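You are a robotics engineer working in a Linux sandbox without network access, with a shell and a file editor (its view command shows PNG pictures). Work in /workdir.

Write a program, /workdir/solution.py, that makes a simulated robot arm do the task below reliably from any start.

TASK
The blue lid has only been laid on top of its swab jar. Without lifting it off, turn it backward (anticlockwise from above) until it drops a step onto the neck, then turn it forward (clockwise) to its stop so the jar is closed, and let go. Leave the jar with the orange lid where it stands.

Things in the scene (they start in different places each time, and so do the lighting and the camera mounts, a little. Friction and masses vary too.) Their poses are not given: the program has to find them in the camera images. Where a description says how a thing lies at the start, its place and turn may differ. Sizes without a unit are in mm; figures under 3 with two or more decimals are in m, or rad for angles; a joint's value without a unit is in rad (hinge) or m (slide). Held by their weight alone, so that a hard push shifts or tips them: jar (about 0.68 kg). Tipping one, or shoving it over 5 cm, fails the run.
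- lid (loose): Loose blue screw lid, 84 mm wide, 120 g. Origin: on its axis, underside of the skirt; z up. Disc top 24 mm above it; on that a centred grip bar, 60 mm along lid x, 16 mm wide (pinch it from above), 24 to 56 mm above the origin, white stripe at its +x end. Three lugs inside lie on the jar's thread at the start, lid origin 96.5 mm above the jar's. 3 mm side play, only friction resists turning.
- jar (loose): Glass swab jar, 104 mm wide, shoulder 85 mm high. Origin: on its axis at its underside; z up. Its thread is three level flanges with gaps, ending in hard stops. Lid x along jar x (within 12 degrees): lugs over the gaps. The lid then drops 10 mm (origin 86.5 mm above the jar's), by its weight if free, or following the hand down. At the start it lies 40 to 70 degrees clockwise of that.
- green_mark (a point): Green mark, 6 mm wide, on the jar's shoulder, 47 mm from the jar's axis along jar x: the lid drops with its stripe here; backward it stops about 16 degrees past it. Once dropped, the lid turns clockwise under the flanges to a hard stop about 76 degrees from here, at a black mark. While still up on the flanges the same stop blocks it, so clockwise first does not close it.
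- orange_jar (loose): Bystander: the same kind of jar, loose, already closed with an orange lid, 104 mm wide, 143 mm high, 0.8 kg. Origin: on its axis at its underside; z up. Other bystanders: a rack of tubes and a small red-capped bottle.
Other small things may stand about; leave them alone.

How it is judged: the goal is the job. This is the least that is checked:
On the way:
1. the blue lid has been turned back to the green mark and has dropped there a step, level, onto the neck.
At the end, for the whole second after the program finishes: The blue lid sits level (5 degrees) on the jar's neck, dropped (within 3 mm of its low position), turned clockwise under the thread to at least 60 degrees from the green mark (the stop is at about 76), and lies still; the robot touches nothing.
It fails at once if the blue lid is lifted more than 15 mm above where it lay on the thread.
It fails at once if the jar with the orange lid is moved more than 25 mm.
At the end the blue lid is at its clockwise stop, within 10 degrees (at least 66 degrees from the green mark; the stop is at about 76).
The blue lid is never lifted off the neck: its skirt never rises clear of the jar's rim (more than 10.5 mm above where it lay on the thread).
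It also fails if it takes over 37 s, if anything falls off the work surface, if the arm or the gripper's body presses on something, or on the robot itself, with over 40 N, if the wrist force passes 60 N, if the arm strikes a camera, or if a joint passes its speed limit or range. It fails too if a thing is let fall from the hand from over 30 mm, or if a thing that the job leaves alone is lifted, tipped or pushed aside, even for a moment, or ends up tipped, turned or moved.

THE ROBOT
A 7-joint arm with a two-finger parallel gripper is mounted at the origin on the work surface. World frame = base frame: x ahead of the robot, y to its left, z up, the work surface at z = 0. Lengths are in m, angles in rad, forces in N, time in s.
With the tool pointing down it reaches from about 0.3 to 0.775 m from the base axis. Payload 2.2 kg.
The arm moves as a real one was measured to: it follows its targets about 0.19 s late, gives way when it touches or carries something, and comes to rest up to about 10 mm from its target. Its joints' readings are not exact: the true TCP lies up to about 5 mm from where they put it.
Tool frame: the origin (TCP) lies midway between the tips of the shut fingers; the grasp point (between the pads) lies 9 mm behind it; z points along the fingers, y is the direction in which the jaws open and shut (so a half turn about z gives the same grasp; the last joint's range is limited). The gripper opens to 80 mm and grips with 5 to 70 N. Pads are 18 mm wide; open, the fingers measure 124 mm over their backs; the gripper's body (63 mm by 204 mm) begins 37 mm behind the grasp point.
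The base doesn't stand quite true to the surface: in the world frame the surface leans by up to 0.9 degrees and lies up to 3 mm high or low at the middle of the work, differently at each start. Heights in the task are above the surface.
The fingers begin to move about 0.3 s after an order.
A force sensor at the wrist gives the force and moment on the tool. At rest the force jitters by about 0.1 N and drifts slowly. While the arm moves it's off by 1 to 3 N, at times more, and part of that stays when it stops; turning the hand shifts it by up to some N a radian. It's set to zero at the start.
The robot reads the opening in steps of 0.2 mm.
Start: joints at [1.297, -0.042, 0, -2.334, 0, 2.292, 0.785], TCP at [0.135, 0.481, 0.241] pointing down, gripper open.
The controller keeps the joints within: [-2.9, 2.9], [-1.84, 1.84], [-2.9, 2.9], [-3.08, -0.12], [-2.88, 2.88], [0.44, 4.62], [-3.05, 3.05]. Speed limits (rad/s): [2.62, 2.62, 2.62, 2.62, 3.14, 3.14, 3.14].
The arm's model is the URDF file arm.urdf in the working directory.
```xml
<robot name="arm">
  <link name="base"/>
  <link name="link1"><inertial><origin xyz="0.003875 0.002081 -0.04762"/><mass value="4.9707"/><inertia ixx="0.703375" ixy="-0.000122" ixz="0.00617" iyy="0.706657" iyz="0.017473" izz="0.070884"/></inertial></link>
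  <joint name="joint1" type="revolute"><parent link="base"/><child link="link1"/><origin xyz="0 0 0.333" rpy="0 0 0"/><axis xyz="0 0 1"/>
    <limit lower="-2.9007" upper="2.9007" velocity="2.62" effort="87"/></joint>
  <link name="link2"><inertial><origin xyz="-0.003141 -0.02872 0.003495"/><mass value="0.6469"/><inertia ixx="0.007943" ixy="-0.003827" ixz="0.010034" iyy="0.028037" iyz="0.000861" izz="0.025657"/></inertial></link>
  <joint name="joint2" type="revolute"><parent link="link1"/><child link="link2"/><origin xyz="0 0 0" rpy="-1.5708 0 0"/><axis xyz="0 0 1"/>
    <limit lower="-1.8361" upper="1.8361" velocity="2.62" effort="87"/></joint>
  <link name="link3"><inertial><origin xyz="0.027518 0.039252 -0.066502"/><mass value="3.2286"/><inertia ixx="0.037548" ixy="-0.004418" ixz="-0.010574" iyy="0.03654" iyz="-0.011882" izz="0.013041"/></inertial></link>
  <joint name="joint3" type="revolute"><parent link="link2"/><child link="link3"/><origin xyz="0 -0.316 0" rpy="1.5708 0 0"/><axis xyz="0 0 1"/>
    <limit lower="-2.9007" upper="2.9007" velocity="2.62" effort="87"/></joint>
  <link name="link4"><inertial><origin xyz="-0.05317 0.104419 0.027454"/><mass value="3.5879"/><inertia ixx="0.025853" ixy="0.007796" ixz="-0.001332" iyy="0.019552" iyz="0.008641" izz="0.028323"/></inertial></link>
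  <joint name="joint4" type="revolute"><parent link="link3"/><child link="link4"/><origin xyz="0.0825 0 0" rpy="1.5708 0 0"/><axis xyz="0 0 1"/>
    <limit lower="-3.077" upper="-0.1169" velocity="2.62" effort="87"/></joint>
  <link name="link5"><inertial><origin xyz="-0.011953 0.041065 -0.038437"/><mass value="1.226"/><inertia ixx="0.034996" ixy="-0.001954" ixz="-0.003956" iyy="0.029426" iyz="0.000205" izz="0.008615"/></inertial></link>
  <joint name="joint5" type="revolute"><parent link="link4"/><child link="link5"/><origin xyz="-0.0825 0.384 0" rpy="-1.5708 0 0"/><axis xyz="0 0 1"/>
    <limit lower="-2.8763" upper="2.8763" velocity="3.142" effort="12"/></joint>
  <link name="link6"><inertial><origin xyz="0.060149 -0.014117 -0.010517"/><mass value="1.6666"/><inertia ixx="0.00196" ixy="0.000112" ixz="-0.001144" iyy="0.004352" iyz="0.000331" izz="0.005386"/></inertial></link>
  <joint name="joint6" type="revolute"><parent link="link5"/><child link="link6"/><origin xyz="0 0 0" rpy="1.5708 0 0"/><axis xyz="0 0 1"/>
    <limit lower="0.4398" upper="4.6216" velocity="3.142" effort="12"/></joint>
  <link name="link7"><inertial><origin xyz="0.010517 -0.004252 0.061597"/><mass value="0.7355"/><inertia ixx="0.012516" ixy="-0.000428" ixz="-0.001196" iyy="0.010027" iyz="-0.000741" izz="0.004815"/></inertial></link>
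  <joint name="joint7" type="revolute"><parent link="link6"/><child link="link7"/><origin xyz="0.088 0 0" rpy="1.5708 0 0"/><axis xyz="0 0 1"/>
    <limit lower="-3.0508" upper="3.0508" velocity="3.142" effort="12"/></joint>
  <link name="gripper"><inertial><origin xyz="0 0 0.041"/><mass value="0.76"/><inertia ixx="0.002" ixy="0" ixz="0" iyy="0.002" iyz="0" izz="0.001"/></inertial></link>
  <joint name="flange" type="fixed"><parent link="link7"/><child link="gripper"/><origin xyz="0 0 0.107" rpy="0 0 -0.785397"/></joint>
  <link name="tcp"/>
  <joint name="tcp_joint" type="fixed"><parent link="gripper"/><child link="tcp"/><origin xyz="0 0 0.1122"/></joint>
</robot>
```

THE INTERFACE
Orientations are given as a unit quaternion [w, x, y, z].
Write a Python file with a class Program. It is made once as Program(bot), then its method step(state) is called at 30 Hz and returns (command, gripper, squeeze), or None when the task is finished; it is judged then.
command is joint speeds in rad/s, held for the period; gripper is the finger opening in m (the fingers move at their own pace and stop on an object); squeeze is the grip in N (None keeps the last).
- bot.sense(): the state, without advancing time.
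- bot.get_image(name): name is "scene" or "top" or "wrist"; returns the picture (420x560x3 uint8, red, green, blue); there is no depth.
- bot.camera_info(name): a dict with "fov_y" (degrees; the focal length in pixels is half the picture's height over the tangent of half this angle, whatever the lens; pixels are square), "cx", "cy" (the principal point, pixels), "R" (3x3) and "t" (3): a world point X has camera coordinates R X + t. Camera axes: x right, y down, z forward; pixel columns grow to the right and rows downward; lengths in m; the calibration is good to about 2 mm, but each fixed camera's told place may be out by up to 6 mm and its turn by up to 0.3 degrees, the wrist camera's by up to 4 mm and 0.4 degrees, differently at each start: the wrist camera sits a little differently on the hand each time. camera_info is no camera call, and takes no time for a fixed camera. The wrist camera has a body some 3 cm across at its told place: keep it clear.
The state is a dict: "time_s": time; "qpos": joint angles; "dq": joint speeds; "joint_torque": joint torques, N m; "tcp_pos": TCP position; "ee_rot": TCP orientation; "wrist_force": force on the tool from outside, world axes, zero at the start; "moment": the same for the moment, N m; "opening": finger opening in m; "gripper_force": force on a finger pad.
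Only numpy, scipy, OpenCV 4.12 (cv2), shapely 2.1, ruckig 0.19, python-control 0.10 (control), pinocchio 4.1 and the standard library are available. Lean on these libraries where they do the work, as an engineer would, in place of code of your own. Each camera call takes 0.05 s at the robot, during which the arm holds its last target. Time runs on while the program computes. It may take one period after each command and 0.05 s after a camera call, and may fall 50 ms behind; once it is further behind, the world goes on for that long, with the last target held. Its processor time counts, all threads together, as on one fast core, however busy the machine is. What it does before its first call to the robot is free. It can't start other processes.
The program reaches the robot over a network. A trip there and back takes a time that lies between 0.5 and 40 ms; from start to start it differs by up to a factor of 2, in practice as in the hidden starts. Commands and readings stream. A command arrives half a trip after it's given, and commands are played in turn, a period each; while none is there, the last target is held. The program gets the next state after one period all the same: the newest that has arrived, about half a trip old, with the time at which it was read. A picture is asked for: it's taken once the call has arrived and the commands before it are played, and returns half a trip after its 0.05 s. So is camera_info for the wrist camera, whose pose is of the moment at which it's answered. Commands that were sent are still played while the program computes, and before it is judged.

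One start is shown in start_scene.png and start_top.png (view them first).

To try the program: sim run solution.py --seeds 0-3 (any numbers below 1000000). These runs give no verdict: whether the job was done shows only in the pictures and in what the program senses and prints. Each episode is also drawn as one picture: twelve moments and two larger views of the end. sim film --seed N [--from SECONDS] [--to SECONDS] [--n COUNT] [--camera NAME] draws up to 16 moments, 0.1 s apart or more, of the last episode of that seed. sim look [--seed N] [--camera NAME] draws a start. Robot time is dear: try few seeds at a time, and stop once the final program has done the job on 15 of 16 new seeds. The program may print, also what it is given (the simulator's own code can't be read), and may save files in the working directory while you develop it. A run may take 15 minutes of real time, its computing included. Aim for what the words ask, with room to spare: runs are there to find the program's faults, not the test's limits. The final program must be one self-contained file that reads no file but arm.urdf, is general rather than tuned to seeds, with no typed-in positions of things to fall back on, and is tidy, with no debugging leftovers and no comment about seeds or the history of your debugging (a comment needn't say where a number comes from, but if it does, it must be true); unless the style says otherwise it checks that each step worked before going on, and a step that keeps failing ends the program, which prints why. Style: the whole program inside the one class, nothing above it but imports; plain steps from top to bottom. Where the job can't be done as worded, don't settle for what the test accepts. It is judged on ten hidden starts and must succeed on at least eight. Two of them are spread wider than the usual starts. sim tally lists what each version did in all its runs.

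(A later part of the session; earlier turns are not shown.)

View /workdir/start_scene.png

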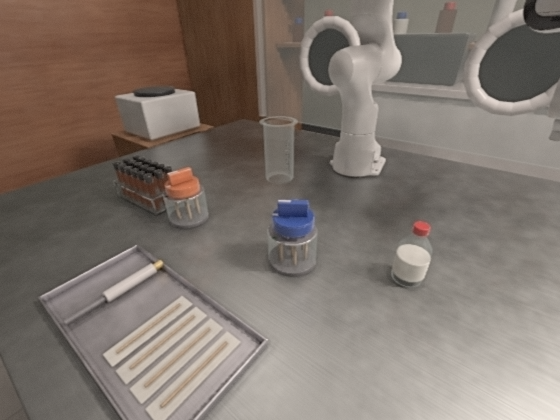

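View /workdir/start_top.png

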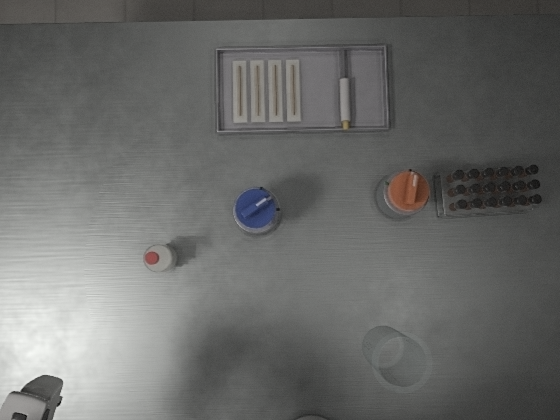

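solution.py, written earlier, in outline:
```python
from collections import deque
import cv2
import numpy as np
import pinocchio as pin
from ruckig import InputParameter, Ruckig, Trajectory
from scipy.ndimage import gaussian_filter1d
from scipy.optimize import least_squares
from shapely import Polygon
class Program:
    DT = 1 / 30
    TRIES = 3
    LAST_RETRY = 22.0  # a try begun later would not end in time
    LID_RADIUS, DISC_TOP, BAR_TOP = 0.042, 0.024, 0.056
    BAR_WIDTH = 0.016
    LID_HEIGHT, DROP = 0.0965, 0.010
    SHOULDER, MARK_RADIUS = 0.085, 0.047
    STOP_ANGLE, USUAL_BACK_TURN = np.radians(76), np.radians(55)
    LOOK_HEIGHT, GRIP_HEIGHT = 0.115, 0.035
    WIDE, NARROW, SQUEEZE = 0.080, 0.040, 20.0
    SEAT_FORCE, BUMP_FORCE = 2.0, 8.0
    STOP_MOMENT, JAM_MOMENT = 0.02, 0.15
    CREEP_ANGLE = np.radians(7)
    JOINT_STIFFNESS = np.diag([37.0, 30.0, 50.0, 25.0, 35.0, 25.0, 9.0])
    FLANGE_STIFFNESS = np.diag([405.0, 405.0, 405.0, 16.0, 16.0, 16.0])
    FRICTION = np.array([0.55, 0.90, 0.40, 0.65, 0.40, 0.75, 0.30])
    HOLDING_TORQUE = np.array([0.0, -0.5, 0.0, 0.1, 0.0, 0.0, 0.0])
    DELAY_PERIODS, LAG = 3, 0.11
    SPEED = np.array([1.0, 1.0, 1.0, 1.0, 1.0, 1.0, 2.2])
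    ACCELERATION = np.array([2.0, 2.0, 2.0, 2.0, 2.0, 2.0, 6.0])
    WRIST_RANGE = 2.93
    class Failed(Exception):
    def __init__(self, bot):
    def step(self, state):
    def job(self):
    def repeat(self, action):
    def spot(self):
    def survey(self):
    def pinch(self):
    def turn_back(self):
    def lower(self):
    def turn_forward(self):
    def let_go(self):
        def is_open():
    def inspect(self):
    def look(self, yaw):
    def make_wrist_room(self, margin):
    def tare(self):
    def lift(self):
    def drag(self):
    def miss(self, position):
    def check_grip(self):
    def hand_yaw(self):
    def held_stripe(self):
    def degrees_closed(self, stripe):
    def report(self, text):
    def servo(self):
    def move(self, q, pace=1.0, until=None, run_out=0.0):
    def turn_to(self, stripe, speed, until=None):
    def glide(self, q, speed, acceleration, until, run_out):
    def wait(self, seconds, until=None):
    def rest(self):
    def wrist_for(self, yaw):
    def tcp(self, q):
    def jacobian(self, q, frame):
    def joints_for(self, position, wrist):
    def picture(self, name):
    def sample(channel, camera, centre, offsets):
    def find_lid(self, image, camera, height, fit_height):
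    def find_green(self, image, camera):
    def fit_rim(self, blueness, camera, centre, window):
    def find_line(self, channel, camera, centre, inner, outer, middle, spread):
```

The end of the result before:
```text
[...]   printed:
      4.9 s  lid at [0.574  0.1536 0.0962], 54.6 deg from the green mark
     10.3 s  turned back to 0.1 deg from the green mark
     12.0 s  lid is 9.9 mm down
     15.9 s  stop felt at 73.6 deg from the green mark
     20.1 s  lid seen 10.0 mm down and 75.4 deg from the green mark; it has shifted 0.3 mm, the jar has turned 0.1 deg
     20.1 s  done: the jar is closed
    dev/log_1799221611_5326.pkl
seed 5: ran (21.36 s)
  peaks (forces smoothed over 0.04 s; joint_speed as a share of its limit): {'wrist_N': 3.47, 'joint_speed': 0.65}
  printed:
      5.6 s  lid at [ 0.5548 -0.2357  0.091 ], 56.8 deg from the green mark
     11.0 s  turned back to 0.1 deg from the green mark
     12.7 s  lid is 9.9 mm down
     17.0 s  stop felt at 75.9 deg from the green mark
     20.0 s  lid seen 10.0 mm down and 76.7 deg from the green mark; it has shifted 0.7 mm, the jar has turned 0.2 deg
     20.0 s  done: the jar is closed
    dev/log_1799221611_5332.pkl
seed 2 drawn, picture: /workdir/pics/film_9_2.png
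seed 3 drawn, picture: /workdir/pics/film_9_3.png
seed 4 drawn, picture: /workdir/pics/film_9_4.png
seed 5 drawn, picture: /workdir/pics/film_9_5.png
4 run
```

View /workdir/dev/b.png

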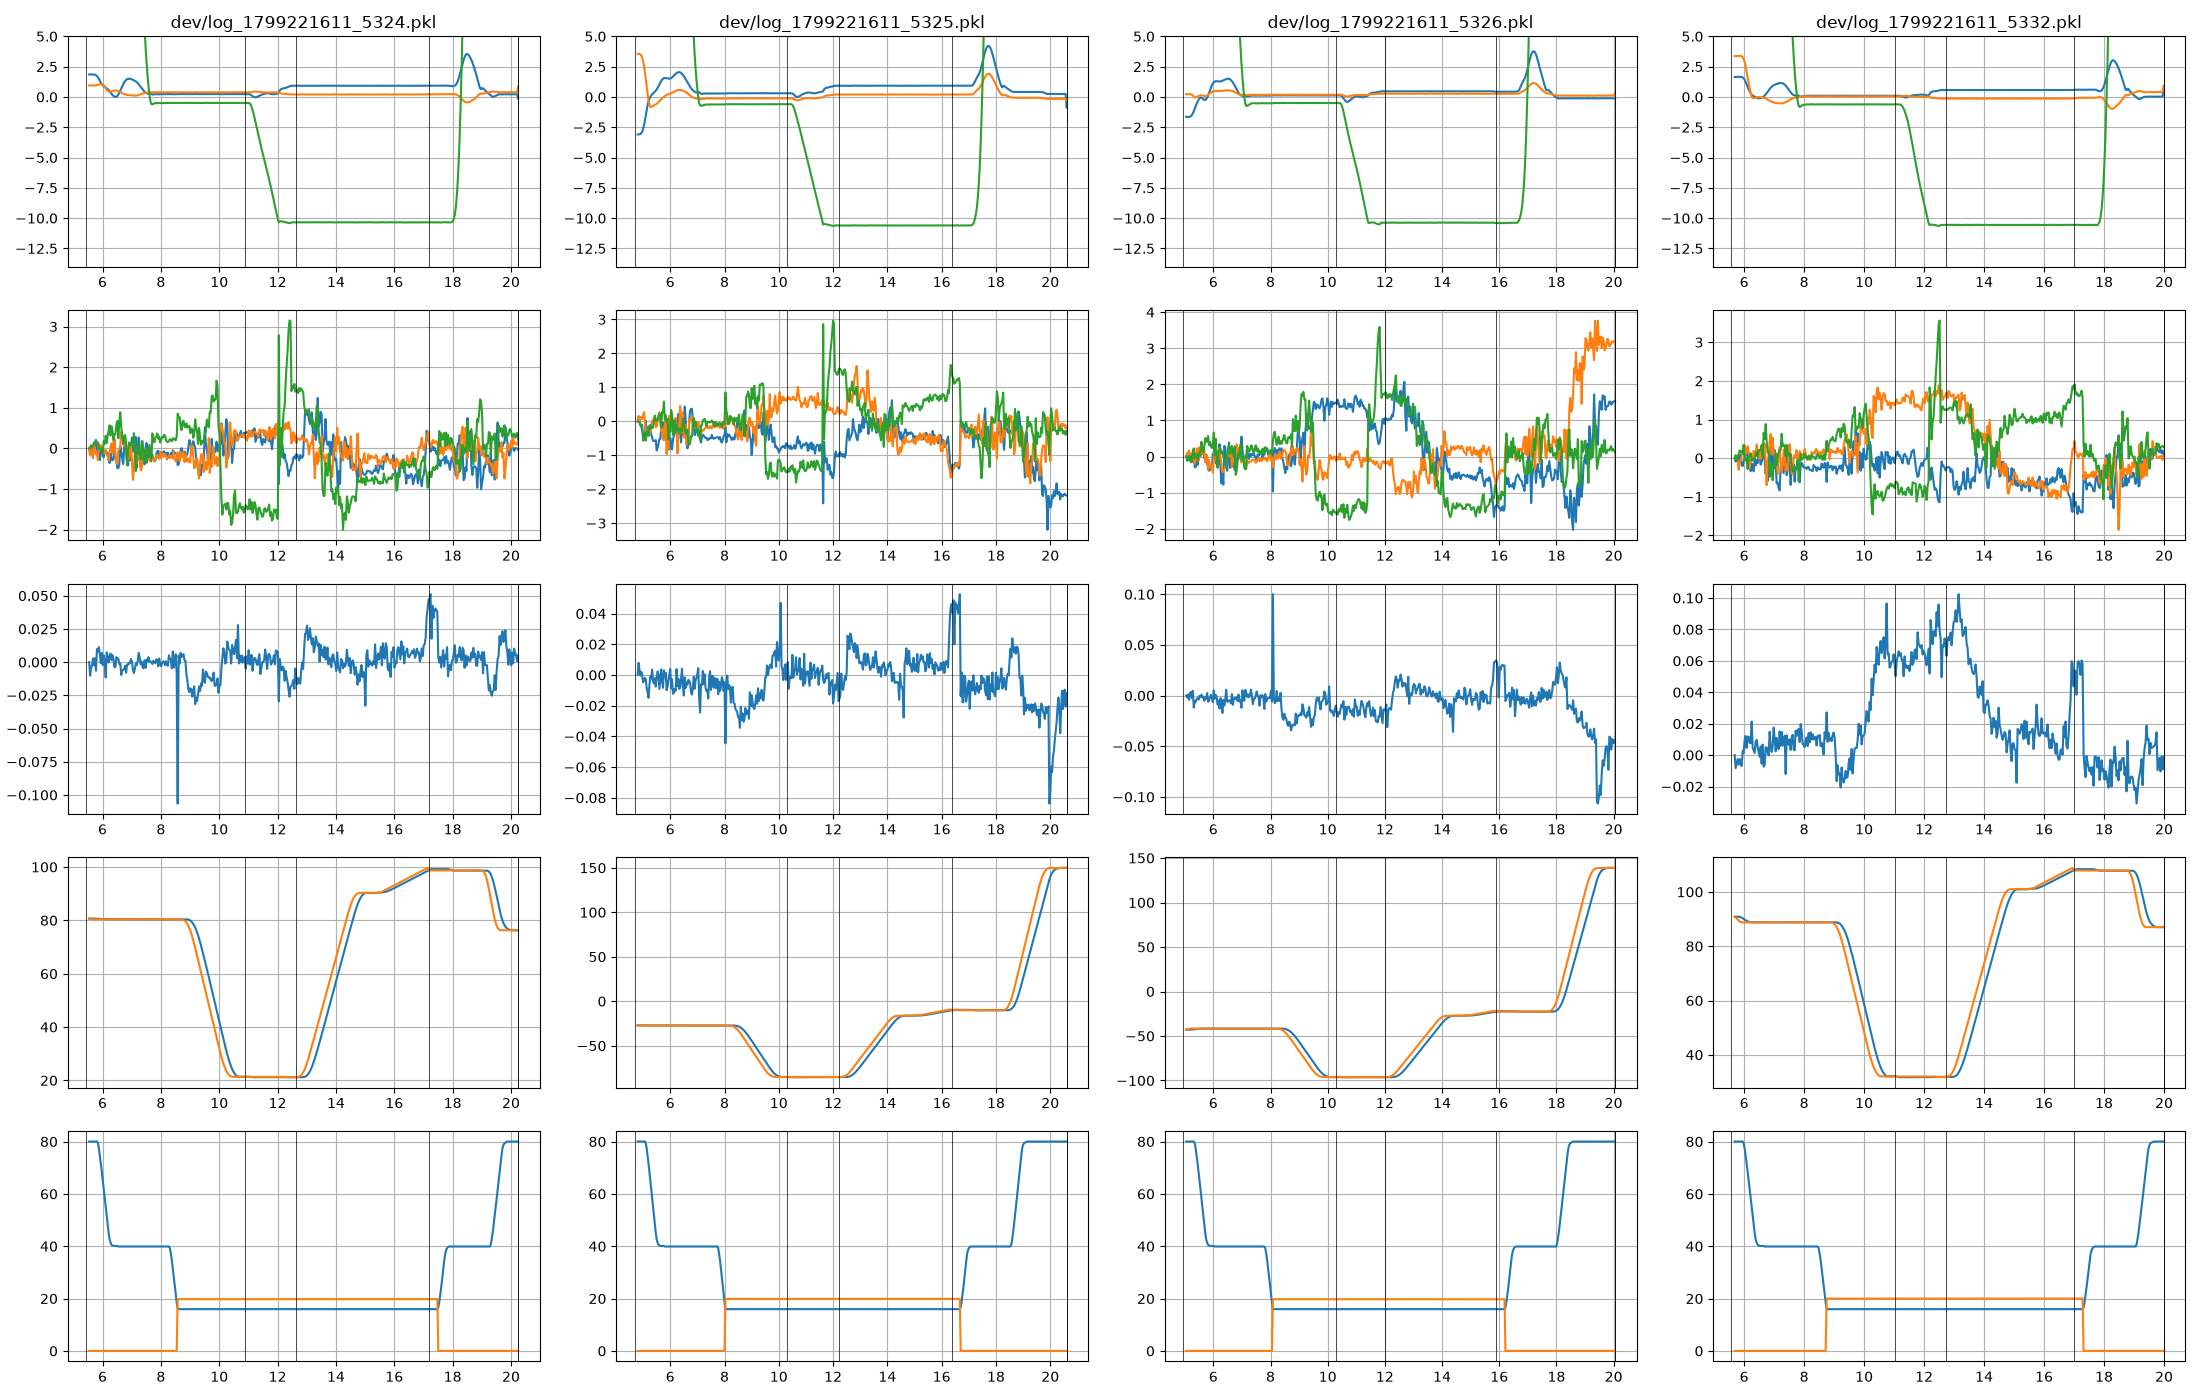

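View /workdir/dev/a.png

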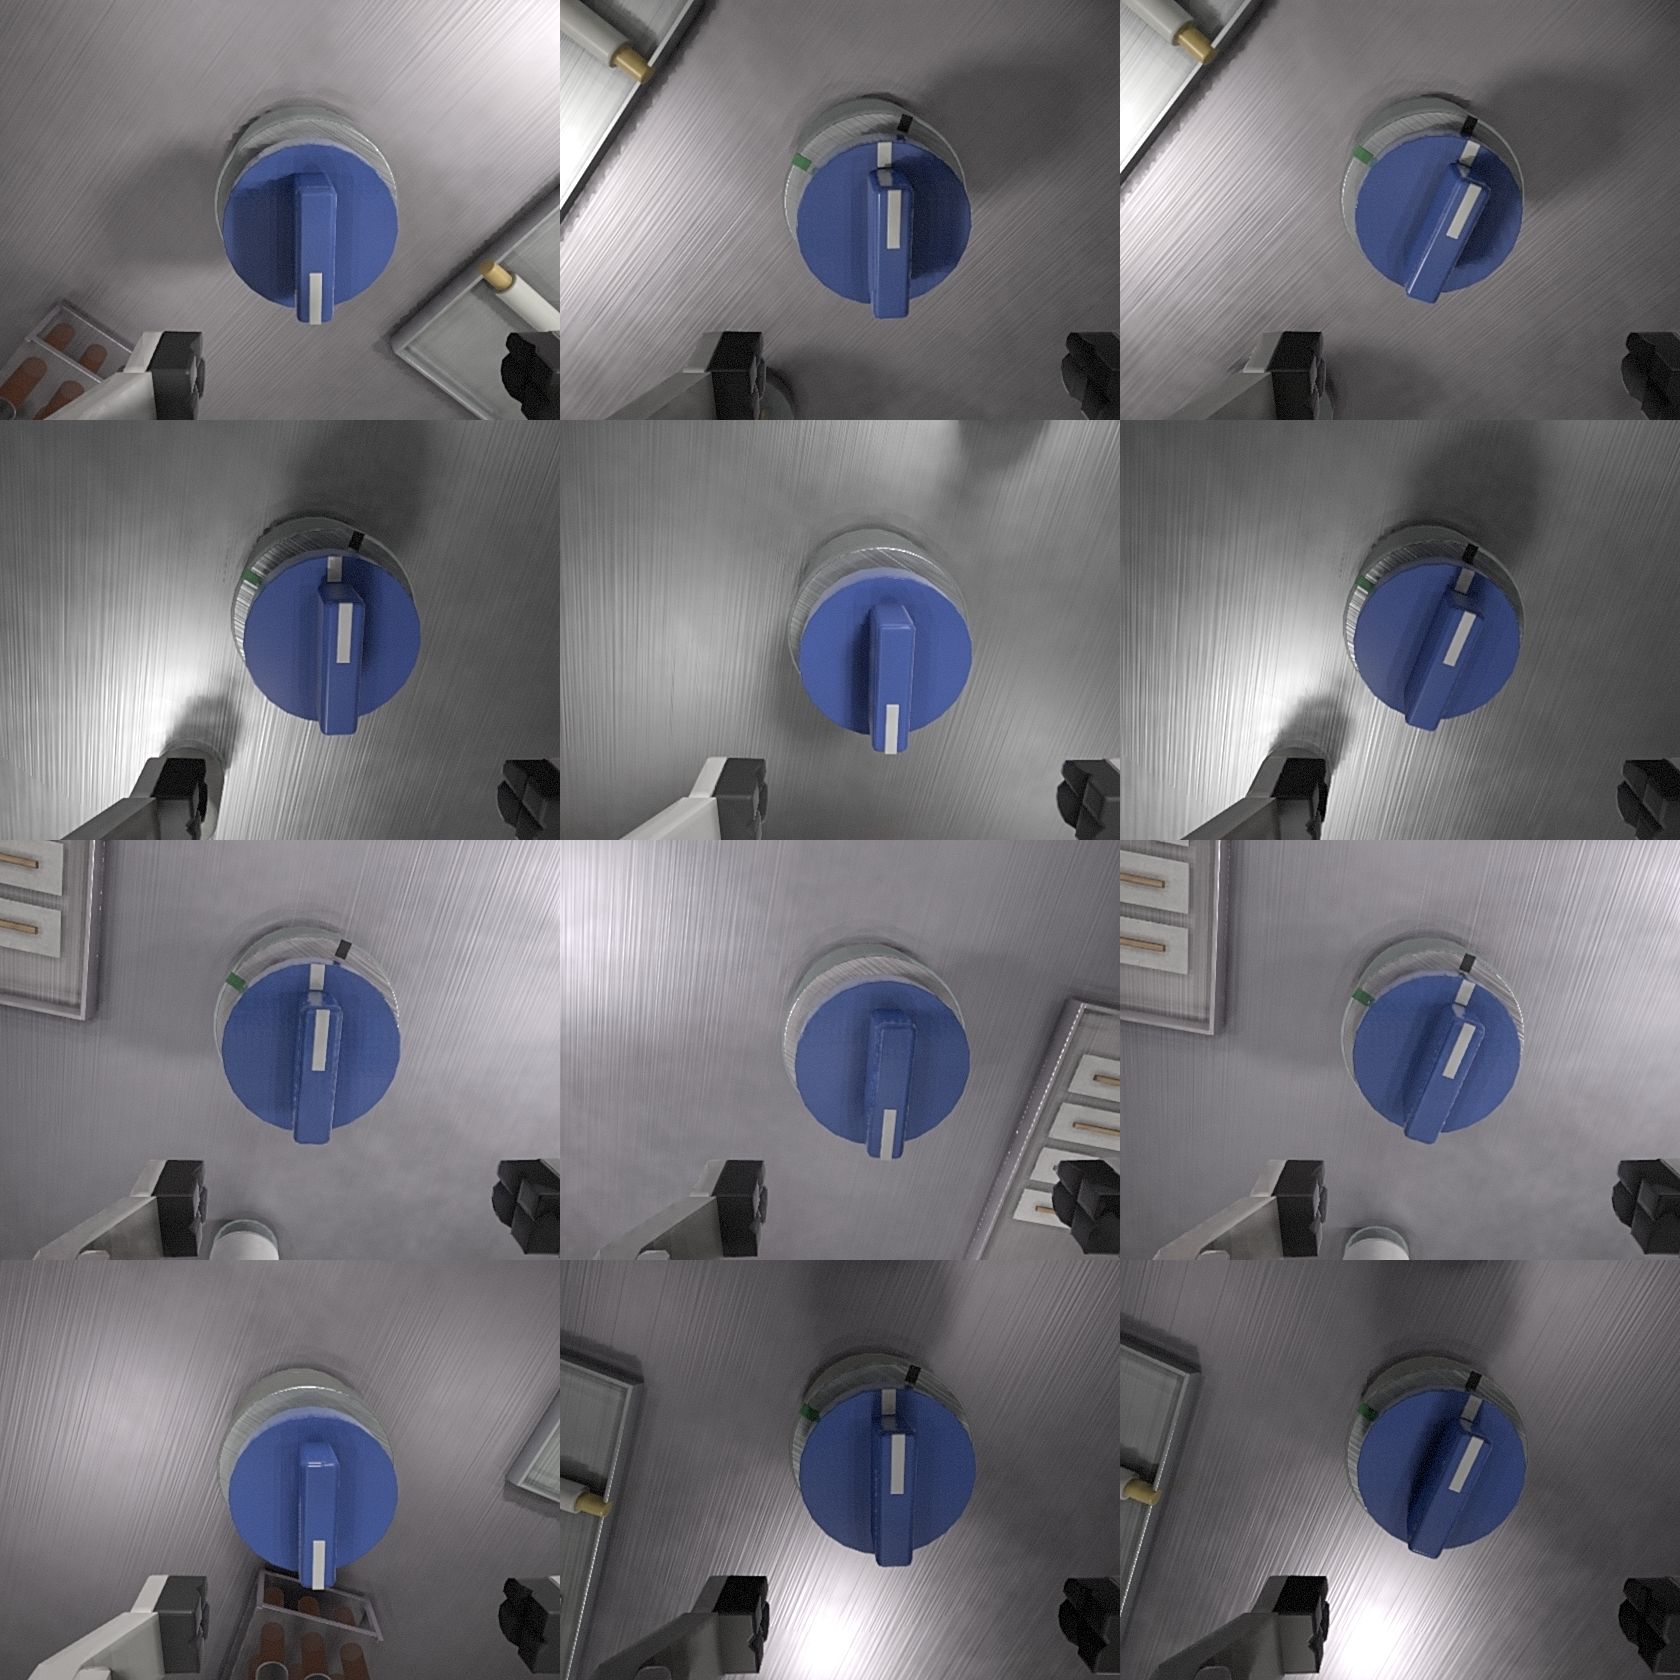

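```bash
cd /workdir; cat > dev/mg.py <<'E'
import sys;sys.path.insert(0,'.')
import pickle,glob,cv2,numpy as np
from solution import Program
np.set_printoptions(precision=1,suppress=True,linewidth=200)
class B:
    def sense(s):return dict(qpos=np.zeros(7))
class P(Program):
    def fit_rim(s,*a): s.r=super().fit_rim(*a);return s.r
    def find_line(s,*a): s.l=super().find_line(*a);return s.l
p=P(B());D=np.degrees
for f in sorted(glob.glob('dev/log_*.pkl')):
    L,pics,msg=pickle.load(open(f,'rb'));print(f)
    for k,(n,im,cam,st) in enumerate(pics):
        out=''
        for gain,tint in((1,1),(.4,1),(1.6,1),(1,[.9,1,1.12]),(1,[1.12,1,.85])):
            i=np.clip(im*gain*np.array(tint)+np.random.randn(*im.shape)*(0 if gain==1 and tint==1 else 3),0,255).astype(np.float32)
            try:
                o,y=p.find_lid(i,cam,.0965,n!='top');out+=f' | z{o[2]*1e3:.1f} y{D(y):.1f} R{p.r[1]*1e3:.1f} {p.r[2]:.2f} c{p.l[1]:.0f}'
                if k==len(pics)-1 and gain==1 and tint==1:
                    tab=p.find_line(i[...,0],cam,o+[0,0,.024],.032,.040,y,.2)[0]
                    p.lid,p.stripe,p.thread_height=o,y,o[2]+.01;g=p.find_green(i,cam);c=p.l[1]
                    b=p.find_line(-i.mean(2),cam,o-[0,0,.0015],.046,.05,g-1.33,.2)[0]
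                    fin=f'   green c{c:.0f}; stripe {D(g-y):.1f} tab {D(g-tab):.1f} black {D(g-b):.1f}'
            except p.Failed as e: out+=' | FAIL'
        print(' ',n[:3],out)
    print(fin)
E
OMP_NUM_THREADS=1 python3 dev/mg.py
```

View /workdir/pics/film_9_5.png

```text
dev/log_1799221521_3791.pkl
  top  | z96.5 y-72.3 R41.8 0.97 c65 | z96.5 y-71.3 R41.6 0.59 c26 | z96.5 y-73.7 R41.6 0.68 c104 | z96.5 y-74.6 R40.1 0.61 c57 | z96.5 y-74.0 R42.4 0.72 c73
  wri  | z102.6 y-74.0 R42.0 0.93 c81 | z102.8 y-74.5 R42.0 0.86 c32 | z102.4 y-74.1 R42.0 0.93 c129 | z99.7 y-74.4 R41.9 0.73 c73 | z103.1 y-74.1 R42.0 0.92 c91
  wri  | z103.3 y-71.6 R42.0 0.93 c105 | z103.6 y-71.7 R42.0 0.91 c42 | z103.1 y-71.7 R42.0 0.95 c142 | z102.9 y-71.9 R42.0 0.82 c94 | z103.3 y-71.6 R42.0 0.95 c117
  wri  | z92.4 y-113.1 R42.0 0.92 c72 | z92.6 y-112.7 R42.1 0.81 c29 | z92.4 y-113.4 R42.0 0.93 c114 | z88.9 y-115.0 R41.4 0.68 c63 | z92.9 y-113.2 R42.0 0.91 c80
   green c12; stripe 78.4 tab 76.8 black 77.6
dev/log_1799221521_3792.pkl
  top  | z96.5 y-29.7 R42.0 0.85 c68 | FAIL | z96.5 y-29.4 R41.5 0.85 c87 | z96.5 y-25.1 R41.6 0.53 c61 | z96.5 y-29.8 R41.7 0.72 c78
  wri  | z97.9 y-25.7 R42.0 0.79 c94 | z98.0 y-26.2 R42.0 0.80 c38 | z97.5 y-25.8 R42.0 0.91 c133 | z98.4 y-25.8 R42.0 0.75 c84 | z97.6 y-25.7 R42.0 0.90 c105
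  wri  | z97.5 y-26.6 R42.0 0.92 c79 | z97.4 y-26.9 R42.0 0.92 c32 | z97.4 y-26.6 R42.0 0.93 c125 | z97.3 y-26.8 R41.9 0.82 c72 | z97.7 y-26.7 R42.0 0.90 c88
  wri  | z87.6 y-51.2 R42.0 0.91 c78 | z87.6 y-51.1 R42.1 0.92 c31 | z87.5 y-51.1 R42.0 0.93 c125 | z85.4 y-51.8 R42.0 0.84 c70 | z88.2 y-51.3 R42.0 0.92 c88
   green c15; stripe 75.2 tab 76.3 black 76.9
dev/log_1799221611_5324.pkl
  top  | z96.5 y-49.9 R41.6 0.96 c63 | FAIL | z96.5 y-48.0 R42.1 0.62 c100 | z96.5 y-53.5 R41.9 0.57 c52 | z96.5 y-48.8 R41.9 0.79 c70
  wri  | z97.2 y-48.7 R42.0 0.94 c99 | z97.2 y-48.7 R42.0 0.92 c40 | z97.2 y-48.7 R42.0 0.93 c144 | z97.0 y-49.2 R42.0 0.89 c90 | z97.4 y-48.3 R42.0 0.98 c111
  wri  | z96.4 y-50.9 R42.0 0.93 c89 | z96.9 y-51.0 R42.0 0.91 c35 | z96.5 y-51.1 R42.0 0.93 c139 | z95.8 y-51.4 R42.0 0.90 c79 | z96.8 y-50.8 R42.0 0.93 c100
  wri  | z86.3 y-70.8 R42.0 0.90 c92 | z86.1 y-70.6 R42.0 0.92 c37 | z86.3 y-70.7 R42.0 0.91 c141 | z85.4 y-71.5 R42.0 0.92 c82 | FAIL
   green c29; stripe 80.0 tab 77.2 black 76.8
dev/log_1799221611_5325.pkl
  top  | z96.5 y-79.9 R41.7 0.90 c63 | FAIL | z96.5 y-79.5 R41.7 0.76 c101 | z96.5 y-78.8 R43.0 0.60 c56 | z96.5 y-78.7 R42.2 0.76 c68
  wri  | z97.9 y-80.2 R42.0 0.93 c95 | z98.2 y-80.2 R42.1 0.89 c38 | z97.9 y-80.1 R42.0 0.92 c151 | z96.4 y-79.5 R42.0 0.84 c86 | z98.3 y-80.2 R42.0 0.97 c107
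  wri  | z98.3 y-80.0 R42.0 0.94 c111 | z97.8 y-79.9 R42.0 0.93 c45 | z98.0 y-80.2 R42.0 0.93 c131 | z98.3 y-80.3 R42.0 0.86 c100 | z98.1 y-79.9 R42.0 0.93 c125
  wri  | z87.7 y-98.0 R42.0 0.90 c94 | z87.9 y-98.4 R42.0 0.90 c37 | z87.9 y-98.0 R42.0 0.92 c150 | z86.2 y-97.2 R42.0 0.84 c85 | z88.3 y-98.1 R42.0 0.90 c105
   green c19; stripe 75.2 tab 74.6 black 77.8
dev/log_1799221611_5326.pkl
  top  | z96.5 y-77.3 R41.5 0.94 c65 | z96.5 y-77.9 R41.3 0.53 c26 | z96.5 y-77.0 R41.5 0.77 c93 | FAIL | z96.5 y-79.0 R41.3 0.84 c74
  wri  | z96.2 y-79.0 R42.0 0.91 c92 | z96.7 y-79.0 R42.0 0.89 c37 | z96.2 y-78.9 R42.0 0.92 c145 | z95.9 y-77.6 R41.9 0.88 c83 | z96.3 y-79.0 R42.0 0.92 c103
  wri  | z96.8 y-77.8 R42.0 0.94 c86 | z97.0 y-77.9 R42.0 0.95 c35 | z96.7 y-77.7 R42.0 0.94 c137 | z96.3 y-76.9 R41.9 0.78 c77 | z96.9 y-77.9 R42.0 0.94 c97
  wri  | z86.2 y-99.1 R42.0 0.91 c92 | z86.1 y-99.2 R42.0 0.86 c37 | z86.1 y-99.0 R42.0 0.90 c141 | z86.5 y-99.7 R42.0 0.82 c84 | z86.3 y-99.1 R42.0 0.89 c103
   green c22; stripe 75.4 tab 75.4 black 76.2
dev/log_1799221611_5332.pkl
  top  | z96.5 y-68.4 R41.7 0.74 c60 | FAIL | z96.5 y-66.9 R42.0 0.61 c96 | z96.5 y-68.1 R43.1 0.52 c52 | z96.5 y-68.7 R41.6 0.55 c66
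  wri  | z91.7 y-66.5 R42.0 0.90 c110 | z91.5 y-66.5 R42.0 0.86 c44 | z91.6 y-66.5 R42.0 0.95 c148 | z91.7 y-66.6 R41.8 0.72 c99 | z91.5 y-66.5 R42.0 0.93 c123
  wri  | z91.0 y-67.2 R42.0 0.92 c84 | z91.3 y-67.0 R42.0 0.85 c33 | z91.0 y-67.1 R42.0 0.91 c134 | z88.8 y-66.7 R42.0 0.86 c76 | z91.4 y-67.2 R42.0 0.89 c94
  wri  | z81.1 y-86.5 R42.0 0.91 c85 | z80.9 y-86.7 R42.0 0.90 c34 | z81.2 y-86.3 R42.0 0.91 c137 | z79.3 y-86.6 R42.0 0.78 c77 | z81.5 y-86.6 R42.0 0.90 c96
   green c17; stripe 76.7 tab 76.4 black 77.6
```

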